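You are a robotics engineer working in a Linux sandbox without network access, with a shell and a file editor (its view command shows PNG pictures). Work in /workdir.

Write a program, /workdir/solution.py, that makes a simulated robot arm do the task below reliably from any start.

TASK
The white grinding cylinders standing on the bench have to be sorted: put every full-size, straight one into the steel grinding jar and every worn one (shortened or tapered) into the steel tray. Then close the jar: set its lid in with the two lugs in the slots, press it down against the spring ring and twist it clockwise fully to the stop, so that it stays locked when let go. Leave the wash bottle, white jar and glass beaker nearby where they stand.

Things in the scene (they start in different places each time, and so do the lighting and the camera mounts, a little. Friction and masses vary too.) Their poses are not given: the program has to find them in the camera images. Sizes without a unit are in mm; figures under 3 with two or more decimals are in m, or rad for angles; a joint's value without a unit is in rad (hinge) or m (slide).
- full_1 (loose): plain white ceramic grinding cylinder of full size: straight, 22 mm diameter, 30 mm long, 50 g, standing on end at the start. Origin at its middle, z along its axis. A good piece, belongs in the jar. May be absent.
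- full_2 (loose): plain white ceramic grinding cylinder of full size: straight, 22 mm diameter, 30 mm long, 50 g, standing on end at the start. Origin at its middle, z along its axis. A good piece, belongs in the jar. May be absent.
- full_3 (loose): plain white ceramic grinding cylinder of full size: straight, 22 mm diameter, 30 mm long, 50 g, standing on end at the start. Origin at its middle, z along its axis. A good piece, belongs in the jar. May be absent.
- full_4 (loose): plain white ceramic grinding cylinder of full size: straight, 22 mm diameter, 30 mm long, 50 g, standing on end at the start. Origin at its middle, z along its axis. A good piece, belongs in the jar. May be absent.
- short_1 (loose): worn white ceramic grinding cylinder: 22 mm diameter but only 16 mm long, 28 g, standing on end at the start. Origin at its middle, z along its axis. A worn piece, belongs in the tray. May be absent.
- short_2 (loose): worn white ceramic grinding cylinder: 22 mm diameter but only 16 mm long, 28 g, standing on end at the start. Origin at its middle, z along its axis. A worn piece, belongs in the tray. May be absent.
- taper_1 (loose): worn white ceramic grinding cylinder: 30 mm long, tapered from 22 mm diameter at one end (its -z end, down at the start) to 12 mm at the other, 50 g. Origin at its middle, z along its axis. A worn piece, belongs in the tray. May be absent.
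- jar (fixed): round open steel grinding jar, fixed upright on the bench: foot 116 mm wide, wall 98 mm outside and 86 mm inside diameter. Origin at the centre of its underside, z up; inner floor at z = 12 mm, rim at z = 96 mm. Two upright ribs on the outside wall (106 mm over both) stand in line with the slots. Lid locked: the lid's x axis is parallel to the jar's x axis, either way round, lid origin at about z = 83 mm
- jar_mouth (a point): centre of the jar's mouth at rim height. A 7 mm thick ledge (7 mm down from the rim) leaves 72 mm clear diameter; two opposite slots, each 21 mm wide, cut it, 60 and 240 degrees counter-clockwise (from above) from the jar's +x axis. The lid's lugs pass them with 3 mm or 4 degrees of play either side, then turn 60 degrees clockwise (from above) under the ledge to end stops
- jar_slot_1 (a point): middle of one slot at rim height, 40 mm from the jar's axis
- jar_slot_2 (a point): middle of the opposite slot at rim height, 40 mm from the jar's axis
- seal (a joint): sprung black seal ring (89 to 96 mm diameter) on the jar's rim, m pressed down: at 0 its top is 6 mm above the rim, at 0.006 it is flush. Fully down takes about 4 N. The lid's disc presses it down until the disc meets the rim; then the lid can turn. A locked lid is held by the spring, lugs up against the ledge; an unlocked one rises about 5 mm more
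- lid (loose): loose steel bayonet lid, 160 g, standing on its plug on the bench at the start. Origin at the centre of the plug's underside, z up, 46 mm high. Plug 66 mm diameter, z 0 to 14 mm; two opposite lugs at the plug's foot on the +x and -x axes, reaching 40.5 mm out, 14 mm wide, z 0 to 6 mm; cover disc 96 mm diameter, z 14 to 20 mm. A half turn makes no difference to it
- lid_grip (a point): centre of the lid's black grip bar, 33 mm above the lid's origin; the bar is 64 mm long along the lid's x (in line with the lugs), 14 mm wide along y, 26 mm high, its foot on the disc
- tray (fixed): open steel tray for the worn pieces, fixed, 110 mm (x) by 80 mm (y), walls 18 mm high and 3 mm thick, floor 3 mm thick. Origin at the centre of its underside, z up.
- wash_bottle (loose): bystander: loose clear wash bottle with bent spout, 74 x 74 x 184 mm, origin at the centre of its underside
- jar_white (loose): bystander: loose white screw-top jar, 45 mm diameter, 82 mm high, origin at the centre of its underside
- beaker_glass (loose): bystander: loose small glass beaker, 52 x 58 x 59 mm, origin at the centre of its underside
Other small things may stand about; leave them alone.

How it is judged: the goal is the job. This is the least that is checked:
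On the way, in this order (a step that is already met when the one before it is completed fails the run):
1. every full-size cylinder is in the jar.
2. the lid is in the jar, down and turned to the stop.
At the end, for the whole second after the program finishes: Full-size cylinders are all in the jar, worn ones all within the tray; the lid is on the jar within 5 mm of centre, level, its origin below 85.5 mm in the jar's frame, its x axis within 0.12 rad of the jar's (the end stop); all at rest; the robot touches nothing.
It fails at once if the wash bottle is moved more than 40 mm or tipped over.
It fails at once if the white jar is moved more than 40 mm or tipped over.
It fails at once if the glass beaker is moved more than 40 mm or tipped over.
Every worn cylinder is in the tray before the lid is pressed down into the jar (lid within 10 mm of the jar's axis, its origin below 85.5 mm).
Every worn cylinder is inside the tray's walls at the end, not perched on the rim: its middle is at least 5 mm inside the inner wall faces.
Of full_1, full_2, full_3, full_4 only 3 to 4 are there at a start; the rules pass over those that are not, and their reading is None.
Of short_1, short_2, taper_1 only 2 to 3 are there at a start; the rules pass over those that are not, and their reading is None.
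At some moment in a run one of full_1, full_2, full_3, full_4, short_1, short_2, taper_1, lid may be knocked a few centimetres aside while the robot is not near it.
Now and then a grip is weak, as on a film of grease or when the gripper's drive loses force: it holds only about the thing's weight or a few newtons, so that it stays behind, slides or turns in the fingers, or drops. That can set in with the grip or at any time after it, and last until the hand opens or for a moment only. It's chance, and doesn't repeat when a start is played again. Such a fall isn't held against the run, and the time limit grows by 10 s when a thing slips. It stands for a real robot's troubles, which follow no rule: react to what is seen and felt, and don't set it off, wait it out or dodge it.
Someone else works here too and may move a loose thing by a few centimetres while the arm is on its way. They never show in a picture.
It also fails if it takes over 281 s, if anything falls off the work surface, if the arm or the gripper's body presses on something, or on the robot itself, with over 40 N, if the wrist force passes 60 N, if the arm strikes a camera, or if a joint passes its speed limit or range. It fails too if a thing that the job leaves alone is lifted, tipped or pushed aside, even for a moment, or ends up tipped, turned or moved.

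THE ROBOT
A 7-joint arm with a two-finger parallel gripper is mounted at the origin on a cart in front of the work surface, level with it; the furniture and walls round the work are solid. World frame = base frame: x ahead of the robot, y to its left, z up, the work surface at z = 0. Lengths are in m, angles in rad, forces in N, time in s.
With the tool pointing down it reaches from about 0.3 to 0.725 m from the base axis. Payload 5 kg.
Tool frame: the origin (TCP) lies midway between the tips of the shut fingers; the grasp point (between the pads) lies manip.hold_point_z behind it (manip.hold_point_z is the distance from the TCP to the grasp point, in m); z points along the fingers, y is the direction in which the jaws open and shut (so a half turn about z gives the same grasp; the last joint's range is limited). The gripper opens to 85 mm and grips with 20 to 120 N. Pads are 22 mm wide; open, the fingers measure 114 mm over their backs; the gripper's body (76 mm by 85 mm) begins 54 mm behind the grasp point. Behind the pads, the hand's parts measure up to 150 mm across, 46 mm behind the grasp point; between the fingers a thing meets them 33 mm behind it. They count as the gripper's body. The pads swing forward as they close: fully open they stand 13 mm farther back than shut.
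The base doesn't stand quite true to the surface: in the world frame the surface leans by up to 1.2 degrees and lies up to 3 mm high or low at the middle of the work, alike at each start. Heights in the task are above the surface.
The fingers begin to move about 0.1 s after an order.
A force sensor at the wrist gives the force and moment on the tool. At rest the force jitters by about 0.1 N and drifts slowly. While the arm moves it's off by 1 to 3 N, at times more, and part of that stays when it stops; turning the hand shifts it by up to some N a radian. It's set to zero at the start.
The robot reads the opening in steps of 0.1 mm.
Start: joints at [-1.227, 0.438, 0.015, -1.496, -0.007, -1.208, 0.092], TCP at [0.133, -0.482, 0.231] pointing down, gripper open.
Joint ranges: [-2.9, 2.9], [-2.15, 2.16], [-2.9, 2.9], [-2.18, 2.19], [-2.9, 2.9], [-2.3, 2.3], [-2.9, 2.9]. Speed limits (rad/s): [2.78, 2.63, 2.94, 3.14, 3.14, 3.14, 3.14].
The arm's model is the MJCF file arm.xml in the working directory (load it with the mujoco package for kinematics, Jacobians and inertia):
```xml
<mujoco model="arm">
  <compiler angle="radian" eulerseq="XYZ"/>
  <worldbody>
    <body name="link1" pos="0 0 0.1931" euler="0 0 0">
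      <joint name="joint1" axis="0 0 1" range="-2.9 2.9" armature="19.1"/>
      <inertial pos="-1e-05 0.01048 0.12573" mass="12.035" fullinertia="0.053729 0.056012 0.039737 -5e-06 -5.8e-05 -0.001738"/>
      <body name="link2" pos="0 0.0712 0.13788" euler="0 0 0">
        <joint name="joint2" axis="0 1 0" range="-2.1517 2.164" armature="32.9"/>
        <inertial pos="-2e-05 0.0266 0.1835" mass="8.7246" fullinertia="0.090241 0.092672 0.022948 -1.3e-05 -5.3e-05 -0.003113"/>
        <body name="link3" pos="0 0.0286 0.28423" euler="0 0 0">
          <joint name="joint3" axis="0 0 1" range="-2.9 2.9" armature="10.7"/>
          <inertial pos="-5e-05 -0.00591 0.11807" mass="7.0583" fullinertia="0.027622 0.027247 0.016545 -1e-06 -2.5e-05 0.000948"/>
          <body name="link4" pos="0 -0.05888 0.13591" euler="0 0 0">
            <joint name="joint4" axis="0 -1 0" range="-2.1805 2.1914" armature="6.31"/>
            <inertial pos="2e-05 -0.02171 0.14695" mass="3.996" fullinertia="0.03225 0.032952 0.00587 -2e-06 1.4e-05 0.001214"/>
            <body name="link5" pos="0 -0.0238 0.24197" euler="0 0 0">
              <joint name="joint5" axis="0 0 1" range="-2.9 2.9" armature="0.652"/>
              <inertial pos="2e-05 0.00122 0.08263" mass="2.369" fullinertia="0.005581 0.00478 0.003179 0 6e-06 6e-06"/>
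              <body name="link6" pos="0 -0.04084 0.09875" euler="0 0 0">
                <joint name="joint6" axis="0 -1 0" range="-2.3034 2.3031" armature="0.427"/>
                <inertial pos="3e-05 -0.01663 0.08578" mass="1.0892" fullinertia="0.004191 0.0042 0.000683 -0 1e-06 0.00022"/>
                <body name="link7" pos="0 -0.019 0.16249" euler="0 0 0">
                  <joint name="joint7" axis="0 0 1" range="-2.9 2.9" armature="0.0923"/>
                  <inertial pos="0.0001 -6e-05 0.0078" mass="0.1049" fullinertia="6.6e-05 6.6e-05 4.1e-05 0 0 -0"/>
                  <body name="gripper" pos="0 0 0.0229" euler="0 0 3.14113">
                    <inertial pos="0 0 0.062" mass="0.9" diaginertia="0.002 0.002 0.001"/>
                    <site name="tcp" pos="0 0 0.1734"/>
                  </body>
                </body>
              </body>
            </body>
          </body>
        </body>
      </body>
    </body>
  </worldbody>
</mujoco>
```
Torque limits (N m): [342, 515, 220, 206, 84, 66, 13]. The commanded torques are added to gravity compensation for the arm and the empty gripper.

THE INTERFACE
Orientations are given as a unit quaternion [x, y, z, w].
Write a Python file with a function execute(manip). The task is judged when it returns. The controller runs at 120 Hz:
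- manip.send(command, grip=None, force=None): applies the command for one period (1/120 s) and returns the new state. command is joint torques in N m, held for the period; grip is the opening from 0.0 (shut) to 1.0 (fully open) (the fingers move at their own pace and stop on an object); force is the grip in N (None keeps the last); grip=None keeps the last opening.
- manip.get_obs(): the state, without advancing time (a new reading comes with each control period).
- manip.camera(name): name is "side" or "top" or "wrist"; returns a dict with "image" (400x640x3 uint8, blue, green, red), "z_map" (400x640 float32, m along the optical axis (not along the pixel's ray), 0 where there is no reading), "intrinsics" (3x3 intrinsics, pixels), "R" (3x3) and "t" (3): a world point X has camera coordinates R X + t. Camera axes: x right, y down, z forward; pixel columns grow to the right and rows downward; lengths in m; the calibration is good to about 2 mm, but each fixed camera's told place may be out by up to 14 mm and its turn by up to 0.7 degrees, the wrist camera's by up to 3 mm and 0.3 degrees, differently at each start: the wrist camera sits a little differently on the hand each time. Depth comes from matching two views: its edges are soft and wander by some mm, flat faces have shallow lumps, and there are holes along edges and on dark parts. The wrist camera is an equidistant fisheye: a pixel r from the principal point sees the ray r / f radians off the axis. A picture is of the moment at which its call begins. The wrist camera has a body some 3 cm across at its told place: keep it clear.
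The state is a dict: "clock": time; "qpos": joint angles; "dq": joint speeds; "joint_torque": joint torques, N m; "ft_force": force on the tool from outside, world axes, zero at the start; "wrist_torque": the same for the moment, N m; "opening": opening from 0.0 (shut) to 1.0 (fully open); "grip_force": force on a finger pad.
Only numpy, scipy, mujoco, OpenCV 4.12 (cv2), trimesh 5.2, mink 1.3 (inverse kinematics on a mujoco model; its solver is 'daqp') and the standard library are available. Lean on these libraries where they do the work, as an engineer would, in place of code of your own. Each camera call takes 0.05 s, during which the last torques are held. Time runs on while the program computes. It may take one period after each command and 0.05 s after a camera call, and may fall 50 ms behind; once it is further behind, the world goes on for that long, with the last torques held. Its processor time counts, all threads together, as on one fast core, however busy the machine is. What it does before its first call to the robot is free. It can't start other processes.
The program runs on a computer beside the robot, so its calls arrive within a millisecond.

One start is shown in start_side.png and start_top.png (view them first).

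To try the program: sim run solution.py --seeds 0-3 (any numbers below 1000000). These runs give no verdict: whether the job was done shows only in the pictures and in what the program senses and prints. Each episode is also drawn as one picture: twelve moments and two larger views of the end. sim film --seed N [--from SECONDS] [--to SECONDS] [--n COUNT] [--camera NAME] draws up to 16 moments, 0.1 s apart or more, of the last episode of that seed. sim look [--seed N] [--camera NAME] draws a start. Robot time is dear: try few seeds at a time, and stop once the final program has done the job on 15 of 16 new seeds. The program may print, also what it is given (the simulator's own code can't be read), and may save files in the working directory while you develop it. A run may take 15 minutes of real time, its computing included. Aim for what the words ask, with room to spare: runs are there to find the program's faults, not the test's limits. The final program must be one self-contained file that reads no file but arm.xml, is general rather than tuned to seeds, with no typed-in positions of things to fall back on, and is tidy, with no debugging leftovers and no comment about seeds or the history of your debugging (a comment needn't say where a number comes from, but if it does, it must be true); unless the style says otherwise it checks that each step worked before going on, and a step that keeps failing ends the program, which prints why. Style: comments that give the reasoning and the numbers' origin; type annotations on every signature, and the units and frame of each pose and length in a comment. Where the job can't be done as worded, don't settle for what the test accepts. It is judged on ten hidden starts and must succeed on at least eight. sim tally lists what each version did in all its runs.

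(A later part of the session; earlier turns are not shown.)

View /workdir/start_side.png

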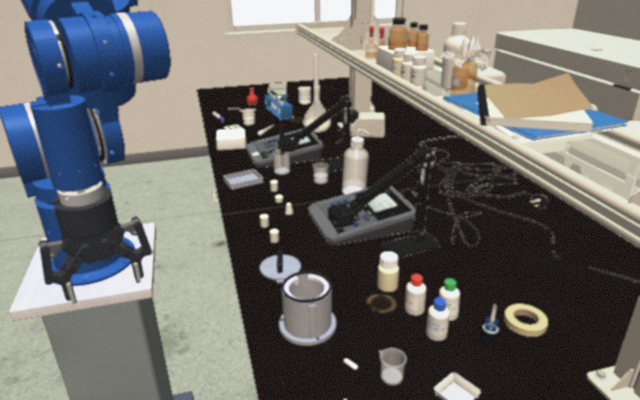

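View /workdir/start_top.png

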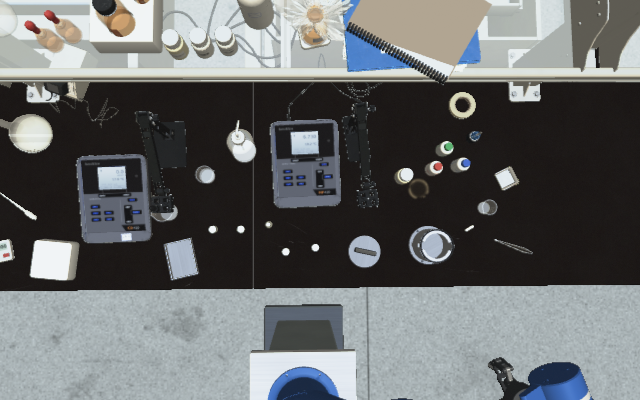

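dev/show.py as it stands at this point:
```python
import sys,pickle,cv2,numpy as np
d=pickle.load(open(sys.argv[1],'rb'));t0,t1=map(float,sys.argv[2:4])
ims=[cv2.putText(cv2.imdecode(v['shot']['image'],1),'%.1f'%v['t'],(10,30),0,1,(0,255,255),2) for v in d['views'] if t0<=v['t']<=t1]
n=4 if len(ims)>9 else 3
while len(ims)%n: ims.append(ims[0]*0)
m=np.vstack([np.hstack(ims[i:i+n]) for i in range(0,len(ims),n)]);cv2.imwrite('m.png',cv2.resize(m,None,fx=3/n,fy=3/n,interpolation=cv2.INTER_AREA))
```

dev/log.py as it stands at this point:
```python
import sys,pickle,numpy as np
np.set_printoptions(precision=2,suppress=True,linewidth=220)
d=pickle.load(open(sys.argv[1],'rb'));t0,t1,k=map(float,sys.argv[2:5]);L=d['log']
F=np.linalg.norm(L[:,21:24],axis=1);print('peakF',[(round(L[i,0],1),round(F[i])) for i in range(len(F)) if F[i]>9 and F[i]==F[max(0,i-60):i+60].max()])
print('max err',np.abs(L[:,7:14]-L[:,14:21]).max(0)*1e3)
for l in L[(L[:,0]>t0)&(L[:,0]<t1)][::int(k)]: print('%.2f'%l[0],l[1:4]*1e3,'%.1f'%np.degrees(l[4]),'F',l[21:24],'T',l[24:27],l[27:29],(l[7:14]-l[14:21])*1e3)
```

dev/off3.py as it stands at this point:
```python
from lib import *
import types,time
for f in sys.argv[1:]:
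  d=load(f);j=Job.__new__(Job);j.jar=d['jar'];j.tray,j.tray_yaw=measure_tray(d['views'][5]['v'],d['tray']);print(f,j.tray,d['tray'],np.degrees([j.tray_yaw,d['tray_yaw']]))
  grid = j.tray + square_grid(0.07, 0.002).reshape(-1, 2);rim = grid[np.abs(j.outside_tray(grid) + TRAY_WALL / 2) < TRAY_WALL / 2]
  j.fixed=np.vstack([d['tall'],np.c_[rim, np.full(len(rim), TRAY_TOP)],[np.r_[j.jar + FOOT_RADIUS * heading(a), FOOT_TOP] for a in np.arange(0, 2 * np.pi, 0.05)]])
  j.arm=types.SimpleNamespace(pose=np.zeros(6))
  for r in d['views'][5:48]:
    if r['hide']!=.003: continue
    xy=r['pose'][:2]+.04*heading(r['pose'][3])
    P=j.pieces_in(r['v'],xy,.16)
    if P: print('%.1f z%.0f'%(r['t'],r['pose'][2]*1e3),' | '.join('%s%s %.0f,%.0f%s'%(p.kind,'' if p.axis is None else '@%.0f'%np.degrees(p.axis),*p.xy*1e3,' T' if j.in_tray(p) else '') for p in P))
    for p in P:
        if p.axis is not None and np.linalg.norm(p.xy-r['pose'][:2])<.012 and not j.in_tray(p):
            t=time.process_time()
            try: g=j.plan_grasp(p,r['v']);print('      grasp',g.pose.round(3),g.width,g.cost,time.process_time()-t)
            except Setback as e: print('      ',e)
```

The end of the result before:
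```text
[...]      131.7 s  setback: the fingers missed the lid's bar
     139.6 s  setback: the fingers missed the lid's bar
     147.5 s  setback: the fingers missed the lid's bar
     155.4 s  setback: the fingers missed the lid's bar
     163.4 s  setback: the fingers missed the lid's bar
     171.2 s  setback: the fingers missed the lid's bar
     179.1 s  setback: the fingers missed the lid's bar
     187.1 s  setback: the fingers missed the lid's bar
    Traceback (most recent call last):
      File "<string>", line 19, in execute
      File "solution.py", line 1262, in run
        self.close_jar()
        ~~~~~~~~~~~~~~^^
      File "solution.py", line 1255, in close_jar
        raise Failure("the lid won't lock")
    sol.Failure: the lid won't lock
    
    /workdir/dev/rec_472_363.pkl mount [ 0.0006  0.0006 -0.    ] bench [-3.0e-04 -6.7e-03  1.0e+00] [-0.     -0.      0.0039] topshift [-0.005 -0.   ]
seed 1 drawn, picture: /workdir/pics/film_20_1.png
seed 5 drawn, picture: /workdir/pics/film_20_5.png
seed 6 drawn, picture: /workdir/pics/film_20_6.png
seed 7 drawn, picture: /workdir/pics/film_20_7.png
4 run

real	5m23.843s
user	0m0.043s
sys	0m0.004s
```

```bash
cd /workdir; python dev/show.py dev/rec_438_196.pkl 100 125; cp m.png m2.png; python dev/show.py dev/rec_472_363.pkl 124 141;python dev/log.py dev/rec_438_196.pkl 120 124 20 | cut -c1-170; python dev/log.py dev/rec_472_363.pkl 128.8 131.2 8 | cut -c1-110; python dev/off3.py dev/rec_438_196.pkl | tail -22
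```

View /workdir/m2.png

View /workdir/m.png

```text
peakF [(np.float32(22.2), 10), (np.float32(31.8), 11), (np.float32(44.5), 10), (np.float32(55.7), 12), (np.float32(68.5), 11), (np.float32(79.8), 13), (np.float32(86.2), 
max err [50.39  3.53  6.36  0.66  1.4   2.19  3.13]
120.01 [ 189.27 -444.99  230.78] -58.2 F [-1.51  0.3  -0.13] T [-0.01  0.01 -0.  ] [27.84  0.  ] [ 0.01 -0.06 -0.01 -0.12 -0.21  0.42  0.  ]
120.18 [ 145.04 -473.68  230.78] -71.0 F [-2.4  -0.63 -0.89] T [-0.07  0.12 -0.  ] [27.84  0.  ] [-0.1   0.02 -0.09 -0.01  0.06  0.12 -0.01]
120.34 [ 132.73 -481.67  230.78] -74.6 F [-0.43 -0.09 -0.1 ] T [-0.01  0.01  0.  ] [27.84  0.  ] [ 0.13 -0.12 -0.05 -0.09  0.33  0.14 -0.11]
120.83 [ 132.94 -480.78  230.64] -74.5 F [-0.2  -0.58  0.37] T [-0.06  0.02  0.  ] [27.84  0.  ] [-0.14  0.21 -0.07  0.28  0.32 -0.76 -0.05]
121.00 [ 139.74 -452.76  226.24] -72.6 F [-0.84 -1.17  0.  ] T [-0.07  0.03  0.01] [27.84  0.  ] [ 0.   -0.05 -0.09 -0.02  0.02 -0.28  0.57]
121.17 [ 153.13 -397.61  217.58] -68.7 F [-0.59  1.13 -0.93] T [-0.  0. -0.] [27.84  0.  ] [-0.07  0.06 -0.1   0.12 -0.66 -0.1  -0.43]
121.33 [ 166.74 -341.57  208.78] -64.8 F [-0.32 -0.94  0.96] T [-0.01  0.01 -0.01] [27.84  0.  ] [-0.04  0.01 -0.13  0.02 -0.02 -0.01 -0.11]
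121.50 [ 180.34 -285.53  199.99] -60.9 F [-1.77 -0.42  0.77] T [ 0.02  0.02 -0.01] [27.84  0.  ] [-0.03 -0.02 -0.17 -0.02  0.09  0.02 -0.02]
121.67 [ 193.94 -229.49  191.19] -57.0 F [-0.33 -0.17 -0.06] T [-0.    0.03 -0.  ] [27.84  0.  ] [-0.03 -0.03 -0.21 -0.02  0.07  0.02 -0.  ]
121.83 [ 201.08 -201.63  187.33] -55.1 F [ 0.47  3.93 -0.58] T [ 0.27 -0.07  0.01] [27.84  0.  ] [50.39 -0.71 -1.73  0.31 -0.26  1.49  3.13]
peakF [(np.float32(15.4), 9), (np.float32(25.9), 13), (np.float32(32.7), 11), (np.float32(45.8), 10), (np.floa
max err [0.5  0.46 0.45 0.53 1.9  1.97 1.99]
128.81 [ 480.29 -257.18   56.23] 76.4 F [-1.97 -0.48 -0.25] T [-0.01  0.04  0.02] [84.06  0.  ] [-0.2  -0.14 -
128.88 [ 480.29 -257.18   55.87] 76.4 F [-1.43 -0.46 -0.29] T [-0.02  0.03  0.01] [84.06  0.  ] [-0.2  -0.2  -
128.94 [ 480.29 -257.18   54.8 ] 76.4 F [-1.92 -0.57  0.07] T [-0.01  0.05  0.03] [84.06  0.  ] [-0.2  -0.02 -
129.01 [ 480.29 -257.19   52.98] 76.4 F [-1.83 -0.89  0.14] T [-0.02  0.05  0.02] [84.06  0.  ] [-0.21  0.02 -
129.07 [ 480.29 -257.19   50.71] 76.4 F [-1.8  -0.5  -0.12] T [-0.02  0.04  0.03] [84.06  0.  ] [-0.23  0.03 -
129.14 [ 480.29 -257.2    48.38] 76.4 F [-1.64 -1.04 -0.21] T [-0.02  0.03  0.01] [84.06  0.  ] [-0.24  0.   -
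129.21 [ 480.28 -257.21   46.04] 76.4 F [-1.65 -0.37 -0.19] T [-0.03  0.04  0.03] [84.06  0.  ] [-0.26 -0.   -
129.27 [ 480.28 -257.22   43.71] 76.4 F [-1.87 -0.33 -0.2 ] T [-0.03  0.04  0.03] [84.06  0.  ] [-0.27 -0.01 -
129.34 [ 480.28 -257.22   41.38] 76.4 F [-1.98 -0.7   0.34] T [-0.02  0.04  0.02] [84.06  0.  ] [-0.28 -0.   -
129.41 [ 480.28 -257.23   39.04] 76.4 F [-1.74 -0.29 -0.22] T [0.   0.05 0.03] [84.06  0.  ] [-0.14 -0.01 -0.0
129.48 [ 480.28 -257.24   36.71] 76.4 F [-2.25 -0.39  0.03] T [-0.02  0.05  0.04] [84.06  0.  ] [ 0.   -0.01 -
129.54 [ 480.27 -257.24   34.38] 76.4 F [-1.99 -0.41  0.06] T [-0.02  0.05  0.02] [84.06  0.  ] [ 0.03 -0.   -
129.61 [ 480.27 -257.25   32.04] 76.4 F [-2.31 -0.75  0.43] T [-0.03  0.04  0.03] [84.06  0.  ] [ 0.01  0.   -
129.68 [ 480.27 -257.26   29.71] 76.4 F [-2.16 -0.84  0.14] T [-0.01  0.04  0.02] [84.06  0.  ] [-0.    0.01 -
129.74 [ 480.27 -257.26   27.45] 76.4 F [-1.83 -0.68 -0.22] T [-0.02  0.04  0.04] [84.06  0.  ] [-0.02  0.01 -
129.81 [ 480.27 -257.27   25.65] 76.4 F [-1.94 -0.68 -0.21] T [-0.02  0.03  0.03] [84.06  0.  ] [-0.03  0.   -
129.88 [ 480.27 -257.27   24.61] 76.4 F [-1.99 -0.48 -0.22] T [-0.01  0.06  0.02] [84.06  0.  ] [-0.03 -0.01 -
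129.94 [ 480.27 -257.27   24.27] 76.4 F [-2.   -0.62 -0.45] T [-0.01  0.06  0.03] [84.06  0.  ] [-0.03 -0.05 -
130.01 [ 480.27 -257.27   24.25] 76.4 F [-1.81 -0.58 -0.14] T [-0.01  0.04  0.02] [84.06  0.  ] [-0.03 -0.1  -
130.07 [ 480.27 -257.27   24.25] 76.4 F [-1.82 -0.7  -0.24] T [-0.02  0.03  0.03] [84.06  0.  ] [-0.03 -0.1  -
130.14 [ 480.27 -257.27   24.25] 76.4 F [-1.9  -0.65 -0.23] T [-0.03  0.04  0.03] [84.06  0.  ] [-0.03 -0.1  -
130.21 [ 480.27 -257.27   24.25] 76.4 F [-1.97 -0.64 -0.49] T [-0.02  0.04  0.02] [80.73  0.  ] [-0.03 -0.1  -
130.27 [ 480.27 -257.27   24.25] 76.4 F [-1.94 -0.62 -0.25] T [-0.03  0.04  0.03] [71.91  0.  ] [-0.03 -0.1  -
130.34 [ 480.27 -257.27   24.25] 76.4 F [-1.86 -0.63 -0.33] T [-0.02  0.03  0.03] [62.56  0.  ] [-0.03 -0.1  -
130.41 [ 480.27 -257.27   24.94] 76.4 F [-1.92 -0.42  6.83] T [ 0.01  0.06 -0.01] [58.69 25.39] [-0.02 -0.05 -
130.48 [ 480.27 -257.27   25.32] 76.4 F [-0.77 -1.2   4.3 ] T [-0.11 -0.16  0.  ] [58.48 25.75] [-0.02  0.29 -
130.54 [ 480.27 -257.27   25.43] 76.4 F [-1.7  -0.71  3.73] T [-0.05  0.04  0.  ] [58.37 26.12] [-0.02  0.34 -
130.61 [ 480.27 -257.27   25.44] 76.4 F [-1.56 -0.69  3.04] T [-0.05 -0.    0.  ] [58.37 26.12] [-0.02  0.36 -
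130.68 [ 480.27 -257.27   25.44] 76.4 F [-2.07 -0.47 -1.67] T [0.   0.07 0.04] [59.77  5.45] [-0.02  0.4  -0.0
130.74 [ 480.27 -257.27   25.44] 76.4 F [-1.8  -0.63 -0.35] T [-0.01  0.04  0.02] [68.8  0. ] [-0.02  0.39 -0.
130.81 [ 480.27 -257.27   25.44] 76.4 F [-1.74 -0.75 -0.13] T [-0.02  0.04  0.02] [77.83  0.  ] [-0.02  0.38 -
130.88 [ 480.27 -257.27   25.44] 76.4 F [-1.76 -0.63 -0.16] T [-0.03  0.04  0.01] [80.3  0. ] [-0.02  0.38 -0.
130.94 [ 480.27 -257.27   25.44] 76.4 F [-1.73 -0.6  -0.07] T [-0.01  0.04  0.04] [80.41  0.  ] [-0.02  0.38 -
131.01 [ 480.27 -257.27   25.48] 76.4 F [-1.78 -0.69 -0.31] T [-0.03  0.04  0.02] [80.41  0.  ] [-0.02  0.44 -
131.07 [ 480.27 -257.27   26.48] 76.4 F [-1.97 -0.76 -0.71] T [-0.02  0.06  0.03] [80.41  0.  ] [-0.01  0.16 -
131.14 [ 480.27 -257.27   29.8 ] 76.4 F [-1.59 -0.82 -1.22] T [-0.03  0.03  0.03] [80.41  0.  ] [ 0.02 -0.05 -
dev/rec_438_196.pkl [0.41586717 0.3465767 ] [0.41586717 0.3465767 ] [163.5 163.5]
9.0 z150 full 456,217
10.2 z150 taper 526,268 | short 529,101 | full 538,180 | full 447,134 | full 449,62 | full 457,217
11.1 z150 short 464,-23 | full 448,62 | full 447,133 | short 528,102
12.6 z65 taper 525,267 | full 538,180
19.2 z65 taper@160 393,333 T | full 448,134 | short 529,102 | full 538,180 | full 456,217 | full 451,64
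28.8 z65 short 528,102 | full 538,178
40.7 z65 short 529,100 | short 466,-24 | full 449,62 | full 463,195
41.5 z65 short 529,101 | full 451,63 | full 462,196
53.4 z65 full@150 538,-32 | full 450,62 | short 529,101
65.5 z65 full@150 538,-32 | short 465,-23 | full 449,62
76.8 z65 full@150 538,-32 | short 464,-25
89.0 z150 taper@160 394,332 T
91.1 z150 full@150 538,-32
95.0 z65 full@150 539,-32
95.9 z65 full@150 538,-32
110.0 z150 taper@170 393,332 T
110.8 z150 taper@170 394,332 T
111.7 z100 taper@170 393,332 T
```

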